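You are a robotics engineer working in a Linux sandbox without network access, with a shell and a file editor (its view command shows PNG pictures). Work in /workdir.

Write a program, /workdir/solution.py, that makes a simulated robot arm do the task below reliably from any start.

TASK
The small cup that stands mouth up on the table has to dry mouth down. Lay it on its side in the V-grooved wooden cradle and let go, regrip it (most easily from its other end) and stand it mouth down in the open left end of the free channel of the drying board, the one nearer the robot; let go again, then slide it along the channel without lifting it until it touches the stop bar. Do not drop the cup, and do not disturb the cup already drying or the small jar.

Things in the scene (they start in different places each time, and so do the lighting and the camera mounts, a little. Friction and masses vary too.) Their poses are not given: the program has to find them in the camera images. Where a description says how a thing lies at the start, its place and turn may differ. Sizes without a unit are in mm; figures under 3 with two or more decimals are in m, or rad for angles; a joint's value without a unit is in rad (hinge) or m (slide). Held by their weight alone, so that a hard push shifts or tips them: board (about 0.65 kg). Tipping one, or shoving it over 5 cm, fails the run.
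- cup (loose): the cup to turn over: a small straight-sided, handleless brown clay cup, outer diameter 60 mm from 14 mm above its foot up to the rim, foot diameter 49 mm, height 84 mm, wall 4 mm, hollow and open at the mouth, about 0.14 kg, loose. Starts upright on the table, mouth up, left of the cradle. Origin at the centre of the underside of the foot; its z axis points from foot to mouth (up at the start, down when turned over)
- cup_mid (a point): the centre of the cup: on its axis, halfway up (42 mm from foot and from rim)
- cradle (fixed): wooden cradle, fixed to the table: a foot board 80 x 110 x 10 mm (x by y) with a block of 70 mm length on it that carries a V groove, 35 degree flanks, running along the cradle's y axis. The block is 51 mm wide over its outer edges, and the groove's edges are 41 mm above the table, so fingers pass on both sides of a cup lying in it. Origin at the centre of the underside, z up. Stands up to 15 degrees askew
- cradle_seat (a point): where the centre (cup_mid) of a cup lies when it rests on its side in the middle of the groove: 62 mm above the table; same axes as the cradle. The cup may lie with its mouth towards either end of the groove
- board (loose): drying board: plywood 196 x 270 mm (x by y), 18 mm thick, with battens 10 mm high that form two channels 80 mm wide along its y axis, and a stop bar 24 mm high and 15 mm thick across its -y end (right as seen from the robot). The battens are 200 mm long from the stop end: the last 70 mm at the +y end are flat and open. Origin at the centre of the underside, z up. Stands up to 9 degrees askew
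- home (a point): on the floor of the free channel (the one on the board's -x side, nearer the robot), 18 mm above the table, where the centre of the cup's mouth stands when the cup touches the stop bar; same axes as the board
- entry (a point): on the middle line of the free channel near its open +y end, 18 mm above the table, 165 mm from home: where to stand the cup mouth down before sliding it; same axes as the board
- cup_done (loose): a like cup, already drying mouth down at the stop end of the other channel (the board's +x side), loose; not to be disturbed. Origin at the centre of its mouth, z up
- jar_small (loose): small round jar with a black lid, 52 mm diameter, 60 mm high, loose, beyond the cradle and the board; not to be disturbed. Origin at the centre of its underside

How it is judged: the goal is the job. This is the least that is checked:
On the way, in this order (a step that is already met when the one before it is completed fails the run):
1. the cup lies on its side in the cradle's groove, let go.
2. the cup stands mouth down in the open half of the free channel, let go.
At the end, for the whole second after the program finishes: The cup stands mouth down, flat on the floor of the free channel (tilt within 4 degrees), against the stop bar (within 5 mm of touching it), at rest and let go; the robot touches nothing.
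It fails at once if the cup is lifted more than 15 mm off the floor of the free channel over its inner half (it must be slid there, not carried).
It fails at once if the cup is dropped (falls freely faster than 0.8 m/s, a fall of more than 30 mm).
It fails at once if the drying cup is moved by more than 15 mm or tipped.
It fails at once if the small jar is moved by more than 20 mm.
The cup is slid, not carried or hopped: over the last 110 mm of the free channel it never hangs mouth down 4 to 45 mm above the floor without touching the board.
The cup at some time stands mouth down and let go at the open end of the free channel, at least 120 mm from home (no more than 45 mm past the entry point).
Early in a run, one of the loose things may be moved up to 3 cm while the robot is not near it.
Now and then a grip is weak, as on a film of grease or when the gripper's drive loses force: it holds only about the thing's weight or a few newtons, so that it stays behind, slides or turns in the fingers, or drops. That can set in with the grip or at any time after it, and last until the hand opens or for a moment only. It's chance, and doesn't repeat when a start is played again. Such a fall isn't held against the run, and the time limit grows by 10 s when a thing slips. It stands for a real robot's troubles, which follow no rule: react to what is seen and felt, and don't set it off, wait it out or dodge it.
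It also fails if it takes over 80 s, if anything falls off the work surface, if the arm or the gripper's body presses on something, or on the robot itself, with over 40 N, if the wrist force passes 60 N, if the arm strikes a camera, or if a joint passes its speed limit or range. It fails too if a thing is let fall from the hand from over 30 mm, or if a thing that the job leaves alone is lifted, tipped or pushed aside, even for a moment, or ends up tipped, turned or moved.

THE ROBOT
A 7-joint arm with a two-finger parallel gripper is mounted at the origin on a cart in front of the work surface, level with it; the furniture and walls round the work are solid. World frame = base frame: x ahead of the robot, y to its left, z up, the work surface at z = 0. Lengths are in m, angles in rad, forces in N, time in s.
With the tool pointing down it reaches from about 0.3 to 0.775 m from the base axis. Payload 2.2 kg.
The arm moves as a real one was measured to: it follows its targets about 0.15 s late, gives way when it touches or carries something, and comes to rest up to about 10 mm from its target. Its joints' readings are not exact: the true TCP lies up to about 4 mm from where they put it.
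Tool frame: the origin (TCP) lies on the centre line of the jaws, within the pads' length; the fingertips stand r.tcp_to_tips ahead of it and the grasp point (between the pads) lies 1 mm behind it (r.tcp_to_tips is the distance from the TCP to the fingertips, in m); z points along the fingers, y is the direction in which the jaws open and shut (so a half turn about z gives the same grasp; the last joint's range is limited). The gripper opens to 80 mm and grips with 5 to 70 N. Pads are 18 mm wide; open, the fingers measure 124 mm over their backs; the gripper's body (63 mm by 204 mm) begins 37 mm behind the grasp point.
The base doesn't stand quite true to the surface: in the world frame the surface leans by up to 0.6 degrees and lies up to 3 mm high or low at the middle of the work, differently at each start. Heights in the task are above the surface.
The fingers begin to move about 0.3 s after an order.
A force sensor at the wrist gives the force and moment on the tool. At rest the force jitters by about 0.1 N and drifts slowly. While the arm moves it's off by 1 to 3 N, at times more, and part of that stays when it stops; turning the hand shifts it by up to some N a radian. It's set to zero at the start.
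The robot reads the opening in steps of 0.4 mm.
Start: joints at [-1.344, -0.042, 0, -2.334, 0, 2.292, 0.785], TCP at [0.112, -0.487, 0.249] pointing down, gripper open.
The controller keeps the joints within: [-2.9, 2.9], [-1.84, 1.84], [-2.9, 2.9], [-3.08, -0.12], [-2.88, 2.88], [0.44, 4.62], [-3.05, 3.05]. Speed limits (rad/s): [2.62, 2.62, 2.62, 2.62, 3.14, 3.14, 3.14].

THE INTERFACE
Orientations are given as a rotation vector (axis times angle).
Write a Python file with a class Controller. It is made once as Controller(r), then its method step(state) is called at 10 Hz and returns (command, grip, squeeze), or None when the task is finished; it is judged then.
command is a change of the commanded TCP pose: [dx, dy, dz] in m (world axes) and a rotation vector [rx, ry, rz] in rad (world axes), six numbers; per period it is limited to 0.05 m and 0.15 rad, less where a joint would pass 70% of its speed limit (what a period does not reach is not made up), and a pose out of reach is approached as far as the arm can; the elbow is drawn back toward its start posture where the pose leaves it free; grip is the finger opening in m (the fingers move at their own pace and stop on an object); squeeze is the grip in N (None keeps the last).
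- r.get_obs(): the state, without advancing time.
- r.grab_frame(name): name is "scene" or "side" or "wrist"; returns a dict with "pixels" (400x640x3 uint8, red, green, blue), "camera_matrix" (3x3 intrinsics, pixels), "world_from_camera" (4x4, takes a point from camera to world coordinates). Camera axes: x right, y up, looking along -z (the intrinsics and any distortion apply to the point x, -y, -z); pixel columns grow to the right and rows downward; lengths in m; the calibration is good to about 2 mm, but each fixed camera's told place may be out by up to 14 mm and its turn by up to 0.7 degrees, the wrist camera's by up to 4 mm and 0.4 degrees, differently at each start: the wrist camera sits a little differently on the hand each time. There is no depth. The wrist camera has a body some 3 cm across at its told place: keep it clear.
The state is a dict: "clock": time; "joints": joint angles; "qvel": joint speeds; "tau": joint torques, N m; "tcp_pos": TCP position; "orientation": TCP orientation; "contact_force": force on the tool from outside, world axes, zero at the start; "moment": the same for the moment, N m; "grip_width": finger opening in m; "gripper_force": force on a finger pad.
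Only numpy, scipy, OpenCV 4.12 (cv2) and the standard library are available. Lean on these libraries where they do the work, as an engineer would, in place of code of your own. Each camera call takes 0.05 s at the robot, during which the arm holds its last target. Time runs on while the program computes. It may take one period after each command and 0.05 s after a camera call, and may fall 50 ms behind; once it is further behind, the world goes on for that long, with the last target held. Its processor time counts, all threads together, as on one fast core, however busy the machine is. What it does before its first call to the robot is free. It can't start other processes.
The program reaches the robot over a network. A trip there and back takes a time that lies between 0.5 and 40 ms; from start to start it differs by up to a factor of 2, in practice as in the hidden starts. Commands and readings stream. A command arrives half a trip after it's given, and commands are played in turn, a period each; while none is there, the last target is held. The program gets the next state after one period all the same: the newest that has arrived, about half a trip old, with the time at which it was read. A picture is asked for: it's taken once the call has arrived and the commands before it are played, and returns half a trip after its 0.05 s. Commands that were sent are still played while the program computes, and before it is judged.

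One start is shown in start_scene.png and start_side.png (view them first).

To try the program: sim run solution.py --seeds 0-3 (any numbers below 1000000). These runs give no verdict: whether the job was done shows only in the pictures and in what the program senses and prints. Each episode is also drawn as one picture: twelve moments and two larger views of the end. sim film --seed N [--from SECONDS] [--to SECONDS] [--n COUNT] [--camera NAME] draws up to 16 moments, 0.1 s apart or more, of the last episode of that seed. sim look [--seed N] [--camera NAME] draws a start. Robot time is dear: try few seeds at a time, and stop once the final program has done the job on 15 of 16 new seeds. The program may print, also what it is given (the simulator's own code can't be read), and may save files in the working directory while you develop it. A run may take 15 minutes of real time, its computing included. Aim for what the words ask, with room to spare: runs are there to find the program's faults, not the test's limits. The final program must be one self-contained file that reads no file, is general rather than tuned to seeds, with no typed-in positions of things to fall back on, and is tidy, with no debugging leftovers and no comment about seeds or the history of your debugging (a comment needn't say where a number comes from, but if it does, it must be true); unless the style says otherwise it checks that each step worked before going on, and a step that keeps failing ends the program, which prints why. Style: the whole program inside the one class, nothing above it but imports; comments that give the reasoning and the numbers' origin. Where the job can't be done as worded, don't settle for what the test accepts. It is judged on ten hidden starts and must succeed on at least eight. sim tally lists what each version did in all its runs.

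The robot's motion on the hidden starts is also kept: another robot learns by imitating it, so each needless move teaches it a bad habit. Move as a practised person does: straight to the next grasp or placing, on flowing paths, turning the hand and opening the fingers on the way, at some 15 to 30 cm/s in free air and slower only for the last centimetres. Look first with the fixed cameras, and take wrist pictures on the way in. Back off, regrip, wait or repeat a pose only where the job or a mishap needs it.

View /workdir/start_scene.png

View /workdir/start_side.png

```bash
cd /workdir; ls -la; sim --help; sim run --help; sim look --help; sim film --help; nproc; python3 -V; python3 -c "import scipy,numpy,cv2;print(scipy.__version__,numpy.__version__,cv2.__version__)"
```

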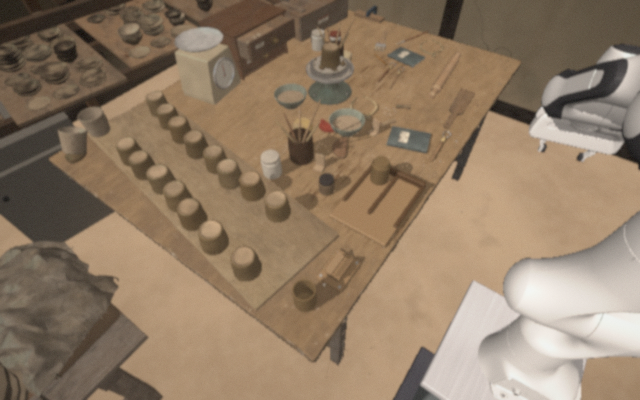

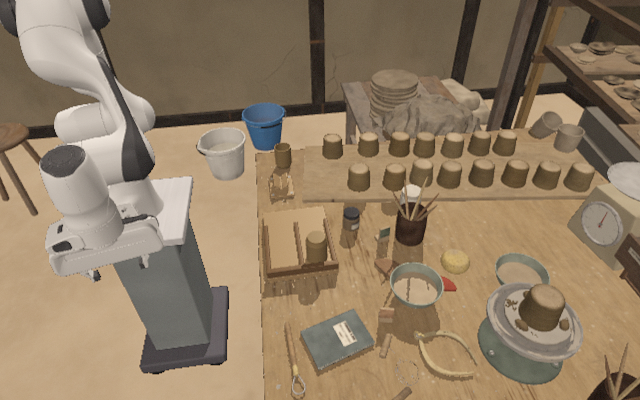

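```text
total 772
drwxr-xr-x  3 agent agent   4096 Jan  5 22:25 .
drwxr-xr-x 23 root  root    4096 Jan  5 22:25 ..
drwxr-xr-x  2 agent agent   4096 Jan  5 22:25 pics
-rw-r--r--  1 agent agent 376994 Jan  1  1970 start_scene.png
-rw-r--r--  1 agent agent 396165 Jan  1  1970 start_side.png
usage: sim [-h] {run,look,film,tally} ...

positional arguments:
  {run,look,film,tally}

options:
  -h, --help            show this help message and exit
usage: sim run [-h] [--seeds SEEDS] [--film] program

positional arguments:
  program

options:
  -h, --help     show this help message and exit
  --seeds SEEDS
  --film
usage: sim look [-h] [--seed SEED] [--camera CAMERA]

options:
  -h, --help       show this help message and exit
  --seed SEED
  --camera CAMERA
usage: sim film [-h] [--seed SEED] [--from START] [--to STOP] [--n N]
                [--camera CAMERA]

options:
  -h, --help       show this help message and exit
  --seed SEED
  --from START
  --to STOP
  --n N
  --camera CAMERA
4
Python 3.13.15
1.16.1 2.3.5 4.12.0
```

```bash
cd /workdir; mkdir -p data; cat > cap.py <<'E'
import numpy as np, pickle, os, time
class Controller:
    def __init__(s, r):
        s.r=r
        d={n:r.grab_frame(n) for n in ("scene","side","wrist")}
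        d['obs']=r.get_obs()
        k=len([f for f in os.listdir('/workdir/data') if f.startswith('s')])
        pickle.dump(d,open(f'/workdir/data/s{k}.pkl','wb'))
        np.set_printoptions(precision=4,suppress=True)
        print(k,r.tcp_to_tips,[a for a in dir(r) if a[0]!='_'])
        if k<2:
          print(d['obs'])
          for n in ("scene","side","wrist"):
            print(n,{a:b for a,b in d[n].items() if a!='pixels'})
    def step(s,st): return None
E
time sim run cap.py --seeds 0-1; ls data pics; sim look --seed 0 --camera wrist
```

```text
seed 0: ran (1.47 s)
  peaks (forces smoothed over 0.04 s; joint_speed as a share of its limit): {'wrist_N': 0.11, 'joint_speed': 0.0}
  printed:
    0 0.008 ['Unreachable', 'get_obs', 'grab_frame', 'tcp_to_tips']
    {'clock': 0.175, 'joints': array([-1.3441, -0.0427,  0.0001, -2.3374, -0.    ,  2.2922,  0.7854]), 'qvel': array([-0.0014,  0.0013,  0.0014,  0.002 , -0.0018,  0.0015, -0.0001]), 'tau': array([ -0.0226, -26.878 ,  -0.0697,  21.4345,   0.4766,   2.474 ,
             0.0357]), 'tcp_pos': array([ 0.1121, -0.486 ,  0.2483]), 'orientation': array([-2.4573,  1.9548,  0.0031]), 'contact_force': array([ 0.0317,  0.0668, -0.0204]), 'moment': array([-0.0044,  0.0086, -0.0056]), 'gripper_force': 0.0, 'grip_width': 0.080514}
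    scene {'camera_matrix': array([[360.5323,   0.    , 322.4662],
           [  0.    , 360.5323, 203.038 ],
           [  0.    ,   0.    ,   1.    ]]), 'world_from_camera': array([[-0.8322,  0.4269, -0.3539,  0.1944],
           [-0.5541, -0.6621,  0.5045,  0.408 ],
           [-0.0189,  0.6159,  0.7876,  0.8995],
           [ 0.    ,  0.    ,  0.    ,  1.    ]])}
    side {'camera_matrix': array([[417.8788,   0.    , 322.7563],
           [  0.    , 417.8788, 193.0956],
           [  0.    ,   0.    ,   1.    ]]), 'world_from_camera': array([[ 0.9893,  0.1119, -0.0935,  0.4604],
           [-0.1435,  0.6356, -0.7586, -1.1089],
           [-0.0255,  0.7639,  0.6449,  0.9117],
           [ 0.    ,  0.    ,  0.    ,  1.    ]])}
    wrist {'camera_matrix': array([[409.3603,   0.    , 309.2111],
           [  0.    , 409.3603, 199.1977],
           [  0.    ,   0.    ,   1.    ]]), 'world_from_camera': array([[-0.9743,  0.2128,  0.0742,  0.142 ],
           [-0.2253, -0.9205, -0.3192, -0.5501],
           [ 0.0003, -0.3277,  0.9448,  0.3328],
           [ 0.    ,  0.    ,  0.    ,  1.    ]])}
seed 1: ran (1.48 s)
  peaks (forces smoothed over 0.04 s; joint_speed as a share of its limit): {'wrist_N': 0.07, 'joint_speed': 0.0}
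  printed:
    1 0.008 ['Unreachable', 'get_obs', 'grab_frame', 'tcp_to_tips']
    {'clock': 0.1833, 'joints': array([-1.3441, -0.0426,  0.0001, -2.3374,  0.    ,  2.2923,  0.7854]), 'qvel': array([ 0.0004, -0.0001,  0.0015, -0.0007, -0.0007,  0.0035,  0.0005]), 'tau': array([  0.224 , -26.965 ,   0.1932,  21.3819,   0.4707,   2.4707,
             0.036 ]), 'tcp_pos': array([ 0.1121, -0.486 ,  0.2483]), 'orientation': array([-2.4573,  1.9548,  0.0031]), 'contact_force': array([0.0875, 0.0592, 0.0475]), 'moment': array([-0.0023,  0.0022,  0.0018]), 'gripper_force': 0.0, 'grip_width': 0.080514}
    scene {'camera_matrix': array([[360.5323,   0.    , 322.4662],
           [  0.    , 360.5323, 203.038 ],
           [  0.    ,   0.    ,   1.    ]]), 'world_from_camera': array([[-0.7945,  0.4763, -0.3766,  0.2212],
           [-0.6072, -0.6233,  0.4927,  0.4342],
           [-0.0001,  0.6202,  0.7844,  0.8916],
           [ 0.    ,  0.    ,  0.    ,  1.    ]])}
    side {'camera_matrix': array([[417.8788,   0.    , 322.7563],
           [  0.    , 417.8788, 193.0956],
           [  0.    ,   0.    ,   1.    ]]), 'world_from_camera': array([[ 0.992 ,  0.099 , -0.079 ,  0.4858],
           [-0.1251,  0.6694, -0.7323, -1.0991],
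           [-0.0196,  0.7363,  0.6764,  0.9401],
           [ 0.    ,  0.    ,  0.    ,  1.    ]])}
    wrist {'camera_matrix': array([[409.3603,   0.    , 309.2111],
           [  0.    , 409.3603, 199.1977],
           [  0.    ,   0.    ,   1.    ]]), 'world_from_camera': array([[-0.9743,  0.2128,  0.0741,  0.142 ],
           [-0.2253, -0.9205, -0.3192, -0.5501],
           [ 0.0003, -0.3277,  0.9448,  0.3328],
           [ 0.    ,  0.    ,  0.    ,  1.    ]])}
2 run
data:
s0.pkl
s1.pkl

pics:
picture: /workdir/pics/look_1.png

real	0m5.321s
user	0m0.026s
sys	0m0.004s
```

```bash
cd /workdir; sim run cap.py --seeds 2-11 | grep -c ran; cat > lib.py <<'E'
import numpy as np, cv2, pickle
np.set_printoptions(precision=4,suppress=True,linewidth=150)
def load(k): return pickle.load(open(f'data/s{k}.pkl','rb'))
def proj(f,P):
    T=f['world_from_camera'];K=f['camera_matrix']
    c=(np.asarray(P)-T[:3,3])@T[:3,:3]*[1,-1,-1]
    return c[...,:2]/c[...,2:]*K[0,0]+K[:2,2]
def ortho(f,z,x0=.25,x1=.85,y0=-.45,y1=.5,res=.001):
    xs=np.arange(x1,x0,-res);ys=np.arange(y1,y0,-res)
    X,Y=np.meshgrid(xs,ys,indexing='ij')
    uv=proj(f,np.stack([X,Y,0*X+z],-1)).astype(np.float32)
    return cv2.remap(f['pixels'],uv[...,0],uv[...,1],cv2.INTER_CUBIC)
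def save(n,im): cv2.imwrite(n,im[...,::-1])
E
python3 -c "
from lib import *
save('pics/o.png',np.vstack([np.hstack([ortho(load(k)[n],0.018) for n in ('scene','side')]) for k in range(2)]))
save('pics/o2.png',np.vstack([np.hstack([ortho(load(k*3+j)['side'],0.018,res=.0016) for j in range(3)]) for k in range(4)]))
save('pics/o3.png',np.vstack([np.hstack([load(k*3+j)['scene']['pixels'] for j in range(3)]) for k in range(4)]))
"
```

View /workdir/pics/o.png

View /workdir/pics/o2.png

View /workdir/pics/o3.png

View /workdir/pics/look_1.png

```text
10
```

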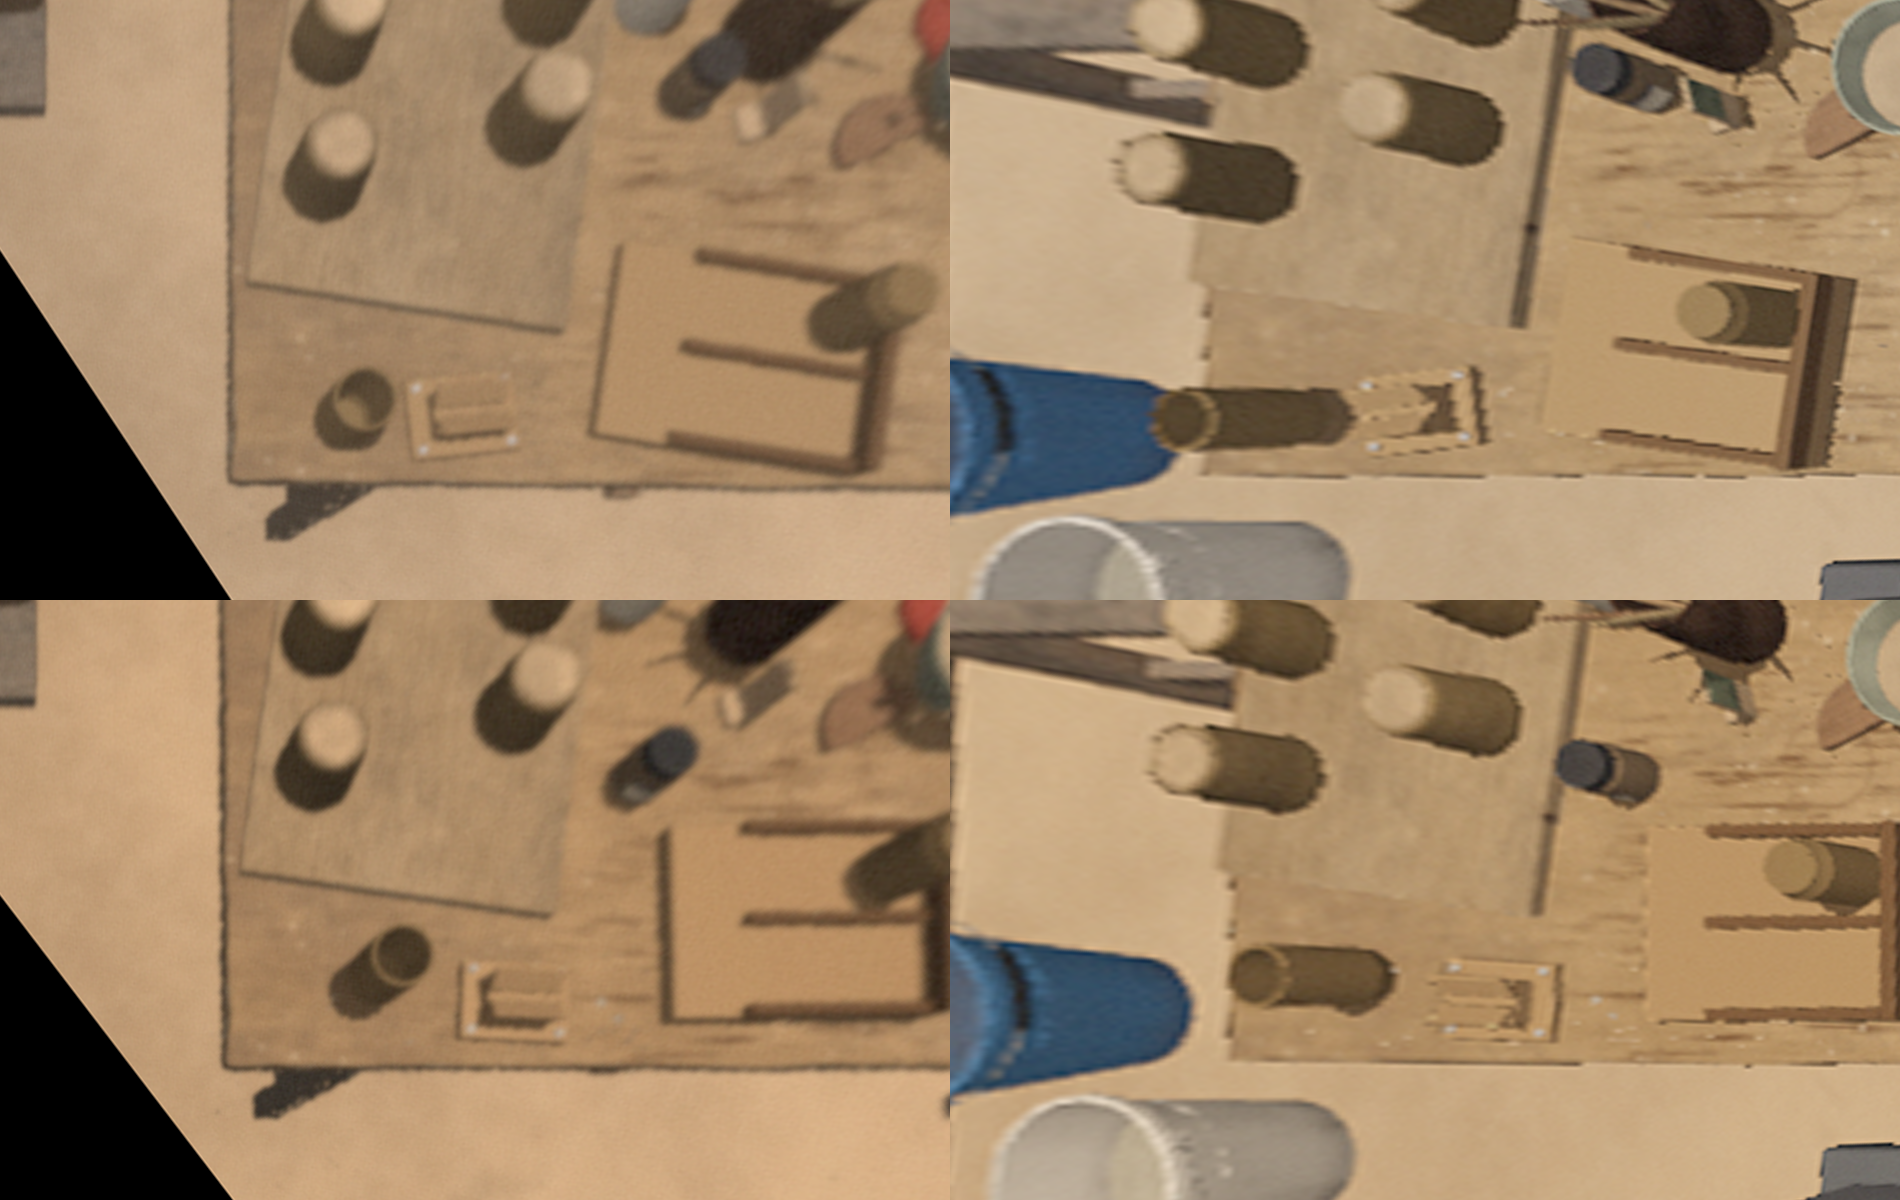

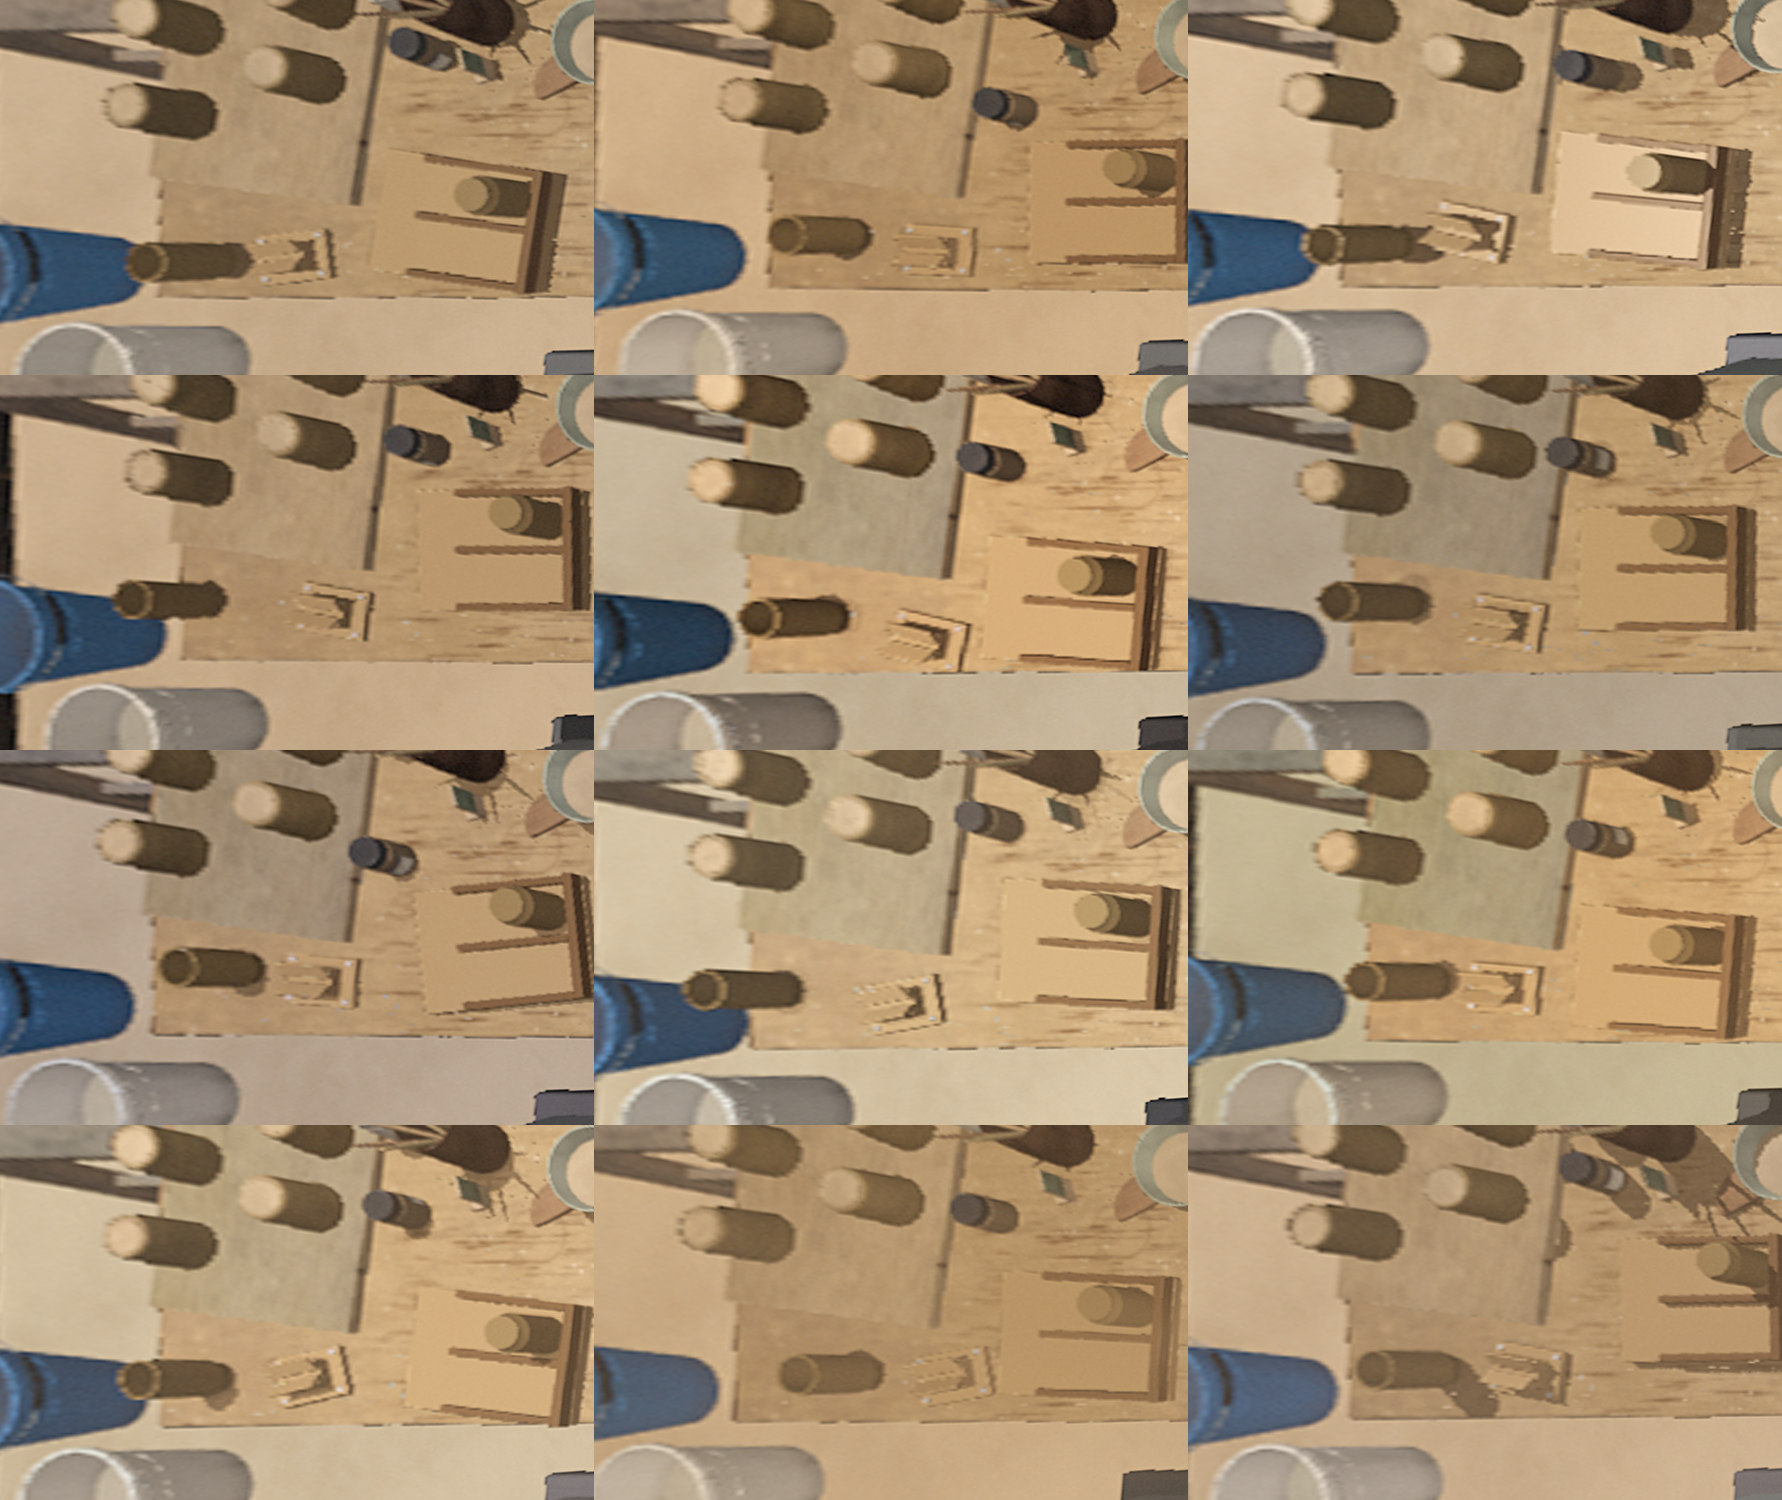

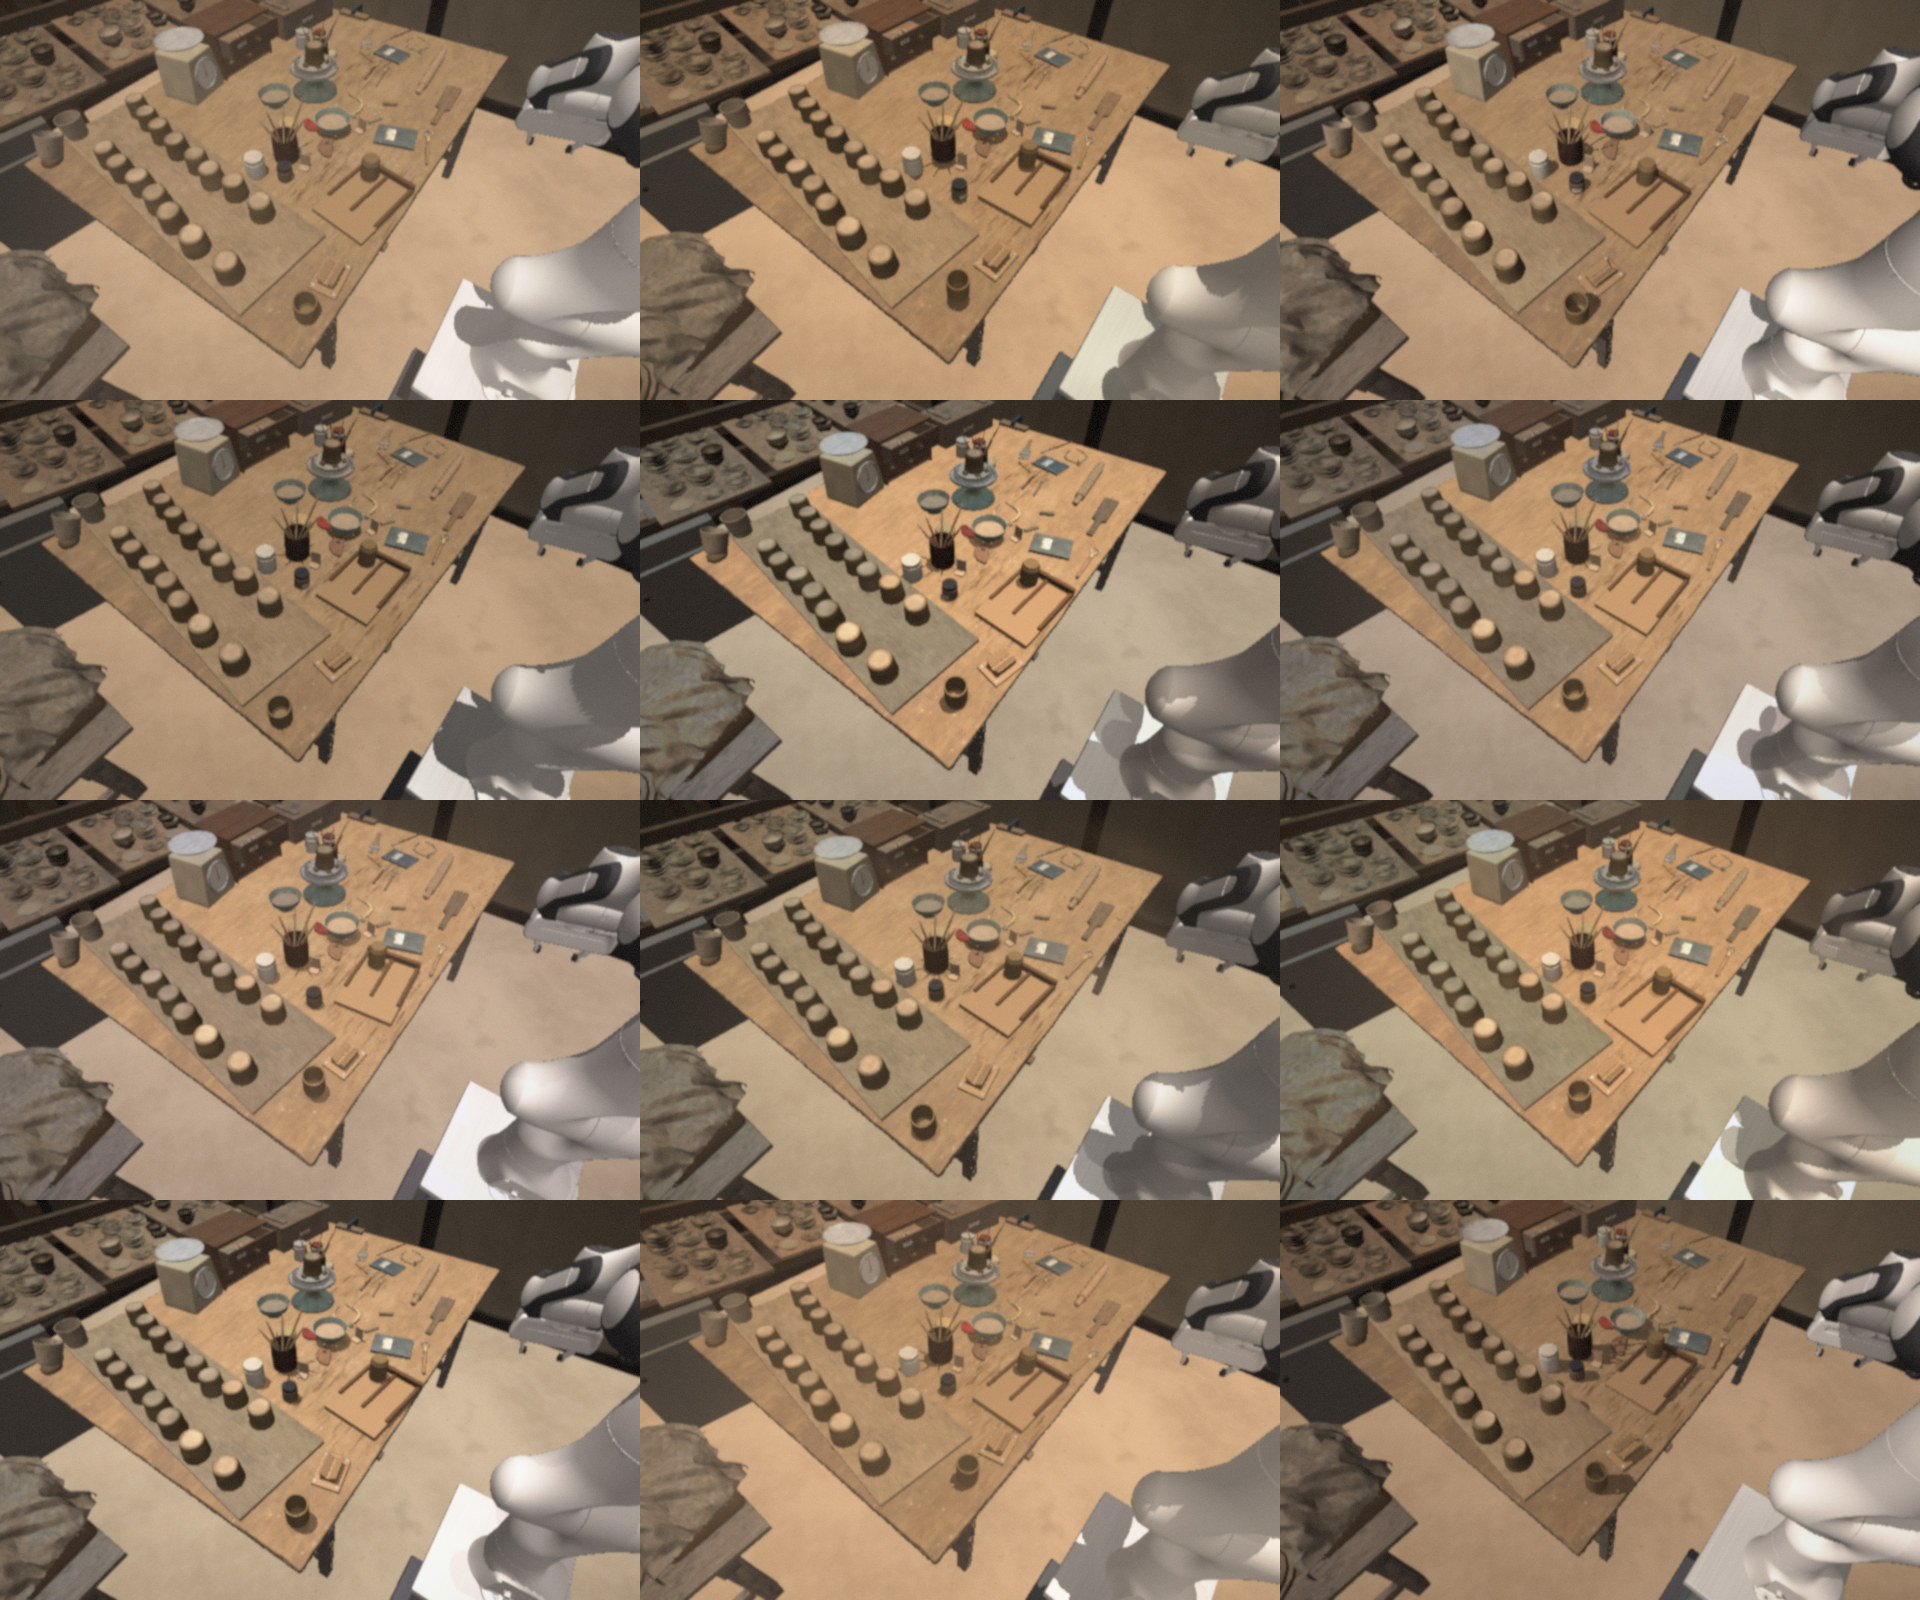

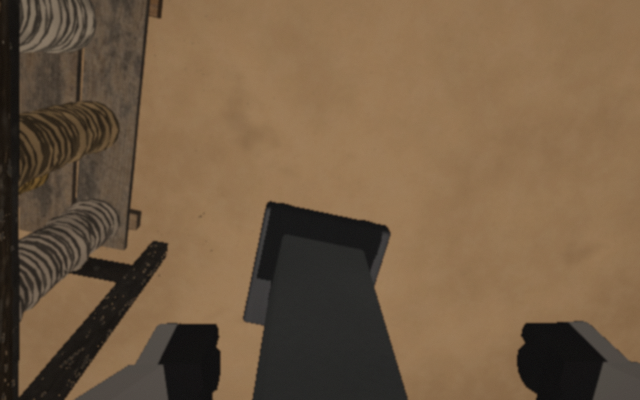

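```bash
cd /workdir; cat > kin.py <<'E'
from lib import *
from scipy.spatial.transform import Rotation as Ro, Slerp
DH=[(0,.333,0),(0,0,-np.pi/2),(0,.316,np.pi/2),(.0825,0,np.pi/2),(-.0825,.384,-np.pi/2),(0,0,np.pi/2),(.088,0,np.pi/2)]
def fk(q,all=False):
    T=np.eye(4);Ts=[]
    for (a,d,al),t in zip(DH,q):
        c,s,ca,sa=np.cos(t),np.sin(t),np.cos(al),np.sin(al)
        T=T@np.array([[c,-s,0,a],[s*ca,c*ca,-sa,-d*sa],[s*sa,c*sa,ca,d*ca],[0,0,0,1]]);Ts.append(T)
    E=np.eye(4);E[:3,:3]=Ro.from_euler('z',-np.pi/4).as_matrix();E[2,3]=.107+.1034
    T=T@E
    J=np.array([np.r_[np.cross(t[:3,2],T[:3,3]-t[:3,3]),t[:3,2]] for t in Ts]).T
    return (T,J,Ts) if all else (T,J)
q0=np.array([-1.344,-0.042,0,-2.334,0,2.292,0.785])
def hand(yaw,lean): return Ro.from_euler('z',yaw,degrees=True)*Ro.from_euler('x',-lean,degrees=True)*Ro.from_matrix([[0,-1,0],[-1,0,0],[0,0,-1]])
def go(q,p,R,k):
    T,_=fk(q);S=Slerp([0,1],Ro.concatenate([Ro.from_matrix(T[:3,:3]),R]));p0=T[:3,3]
    for s in np.r_[np.linspace(0,1,40),np.ones(10)]:
        T,J=fk(q);e=np.r_[p0+(p-p0)*s-T[:3,3],(S(s)*Ro.from_matrix(T[:3,:3]).inv()).as_rotvec()]
        P=np.linalg.pinv(J);q=q+P@e+k*(np.eye(7)-P@J)@(q0-q)
    return q
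if __name__=='__main__':
  d=load(0);T,_=fk(d['obs']['joints']);print(T,d['obs']['tcp_pos'],np.linalg.inv(T)@d['wrist']['world_from_camera'])
  for k in (0.0,.1):
   for cy in (-15,0,15):
    q=q0;print(k,cy)
    for p,y,l in [((.42,-.2,.25),0,0),((.46,.16,.07),0,-45),((.45,.03,.062),cy,45),((.45,-.02,.062),cy,-45),((.48,-.18,.082),cy*.6,45),((.48,-.32,.04),cy*.6,50)]:
        q=go(q,np.array(p),hand(y,l),k);print('  ',l,q.round(2),fk(q,1)[2][4][:3,3])
E
python3 kin.py; python3 -c "
from lib import *
save('pics/o.png',np.vstack([np.hstack([np.clip(load(k*2+j)['wrist']['pixels'][290:]*1.5,0,255).astype('u1') for j in range(2)]) for k in range(6)]))"
```

View /workdir/pics/o.png

```text
[[ 0.2249 -0.9744 -0.0006  0.1121]
 [-0.9744 -0.2249  0.0024 -0.486 ]
 [-0.0025  0.     -1.      0.2491]
 [ 0.      0.      0.      1.    ]] [ 0.1121 -0.486   0.2483] [[ 0.0005  0.9456  0.3254  0.0689]
 [ 1.     -0.0003 -0.0005 -0.0147]
 [-0.0003  0.3254 -0.9456 -0.0839]
 [ 0.      0.      0.      1.    ]]
0.0 -15
   0 [-0.99 -0.16  0.54 -2.45  0.11  2.3   1.83] [ 0.344  -0.1556  0.4604]
   -45 [-0.68  0.55  0.83 -2.41  0.96  2.67  1.52] [0.4008 0.0573 0.2648]
   45 [ 0.53  0.48 -0.24 -2.24 -0.65  2.13  3.42] [0.4333 0.1321 0.2652]
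   -45 [-1.02  0.49  0.75 -2.46  0.95  2.57  1.42] [ 0.3739 -0.1018  0.2608]
   45 [ 0.25  0.46 -0.43 -2.27 -0.99  2.4   3.22] [ 0.4397 -0.071   0.2782]
   50 [ 0.1   0.71 -0.55 -2.1  -1.15  2.57  3.24] [ 0.4434 -0.1954  0.2275]
0.0 0
   0 [-0.99 -0.16  0.54 -2.45  0.11  2.3   1.83] [ 0.344  -0.1556  0.4604]
   -45 [-0.68  0.55  0.83 -2.41  0.96  2.67  1.52] [0.4008 0.0573 0.2648]
   45 [ 0.66  0.44 -0.36 -2.34 -0.83  2.29  3.37] [0.4036 0.1259 0.2636]
   -45 [-0.78  0.46  0.5  -2.36  0.78  2.34  1.38] [ 0.4004 -0.1174  0.2622]
   45 [ 0.37  0.46 -0.57 -2.33 -1.11  2.54  3.22] [ 0.4225 -0.0784  0.2779]
   50 [ 0.2   0.74 -0.69 -2.13 -1.31  2.74  3.31] [ 0.429  -0.2049  0.2302]
0.0 15
   0 [-0.99 -0.16  0.54 -2.45  0.11  2.3   1.83] [ 0.344  -0.1556  0.4604]
   -45 [-0.68  0.55  0.83 -2.41  0.96  2.67  1.52] [0.4008 0.0573 0.2648]
   45 [ 0.87  0.44 -0.58 -2.44 -1.02  2.48  3.34] [0.3781 0.111  0.2627]
   -45 [-0.6   0.49  0.34 -2.25  0.62  2.17  1.32] [ 0.4311 -0.1238  0.2642]
   45 [ 0.57  0.52 -0.8  -2.37 -1.22  2.73  3.22] [ 0.4075 -0.0886  0.278 ]
   50 [ 0.37  0.87 -0.9  -2.13 -1.5   2.98  3.47] [ 0.4246 -0.2171  0.2358]
0.1 -15
   0 [-0.98 -0.16  0.54 -2.45  0.11  2.3   1.83] [ 0.344  -0.1557  0.4604]
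   -45 [-0.63  0.53  0.78 -2.4   1.01  2.64  1.49] [0.4027 0.0585 0.266 ]
   45 [ 0.1   0.48  0.19 -2.22 -0.83  2.02  3.54] [0.4416 0.1266 0.2684]
   -45 [-0.95  0.46  0.69 -2.46  0.99  2.54  1.4 ] [ 0.3759 -0.1014  0.2617]
   45 [-0.25  0.42  0.09 -2.25 -1.18  2.23  3.32] [ 0.4456 -0.0756  0.2818]
   50 [-0.47  0.62  0.06 -2.07 -1.46  2.27  3.34] [ 0.4495 -0.1996  0.2313]
0.1 0
   0 [-0.98 -0.16  0.54 -2.45  0.11  2.3   1.83] [ 0.344  -0.1557  0.4604]
   -45 [-0.63  0.53  0.78 -2.4   1.01  2.64  1.49] [0.4027 0.0585 0.266 ]
   45 [ 0.03  0.43  0.26 -2.32 -1.06  2.1   3.51] [0.4141 0.122  0.2676]
   -45 [-0.88  0.49  0.59 -2.37  0.72  2.38  1.42] [ 0.3977 -0.1188  0.2608]
   45 [-0.34  0.4   0.16 -2.3  -1.36  2.29  3.32] [ 0.4295 -0.0822  0.2817]
   50 [-0.63  0.61  0.2  -2.12 -1.68  2.28  3.35] [ 0.4321 -0.2063  0.2318]
0.1 15
   0 [-0.98 -0.16  0.54 -2.45  0.11  2.3   1.83] [ 0.344  -0.1557  0.4604]
   -45 [-0.63  0.53  0.78 -2.4   1.01  2.64  1.49] [0.4027 0.0585 0.266 ]
   45 [-0.07  0.4   0.35 -2.41 -1.32  2.18  3.48] [0.3895 0.1096 0.267 ]
   -45 [-0.8   0.53  0.53 -2.27  0.51  2.22  1.4 ] [ 0.4261 -0.128   0.2615]
   45 [-0.45  0.38  0.24 -2.35 -1.54  2.34  3.31] [ 0.4147 -0.0913  0.2817]
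   50 [-0.81  0.61  0.34 -2.17 -1.9   2.29  3.35] [ 0.4145 -0.2151  0.2316]
```

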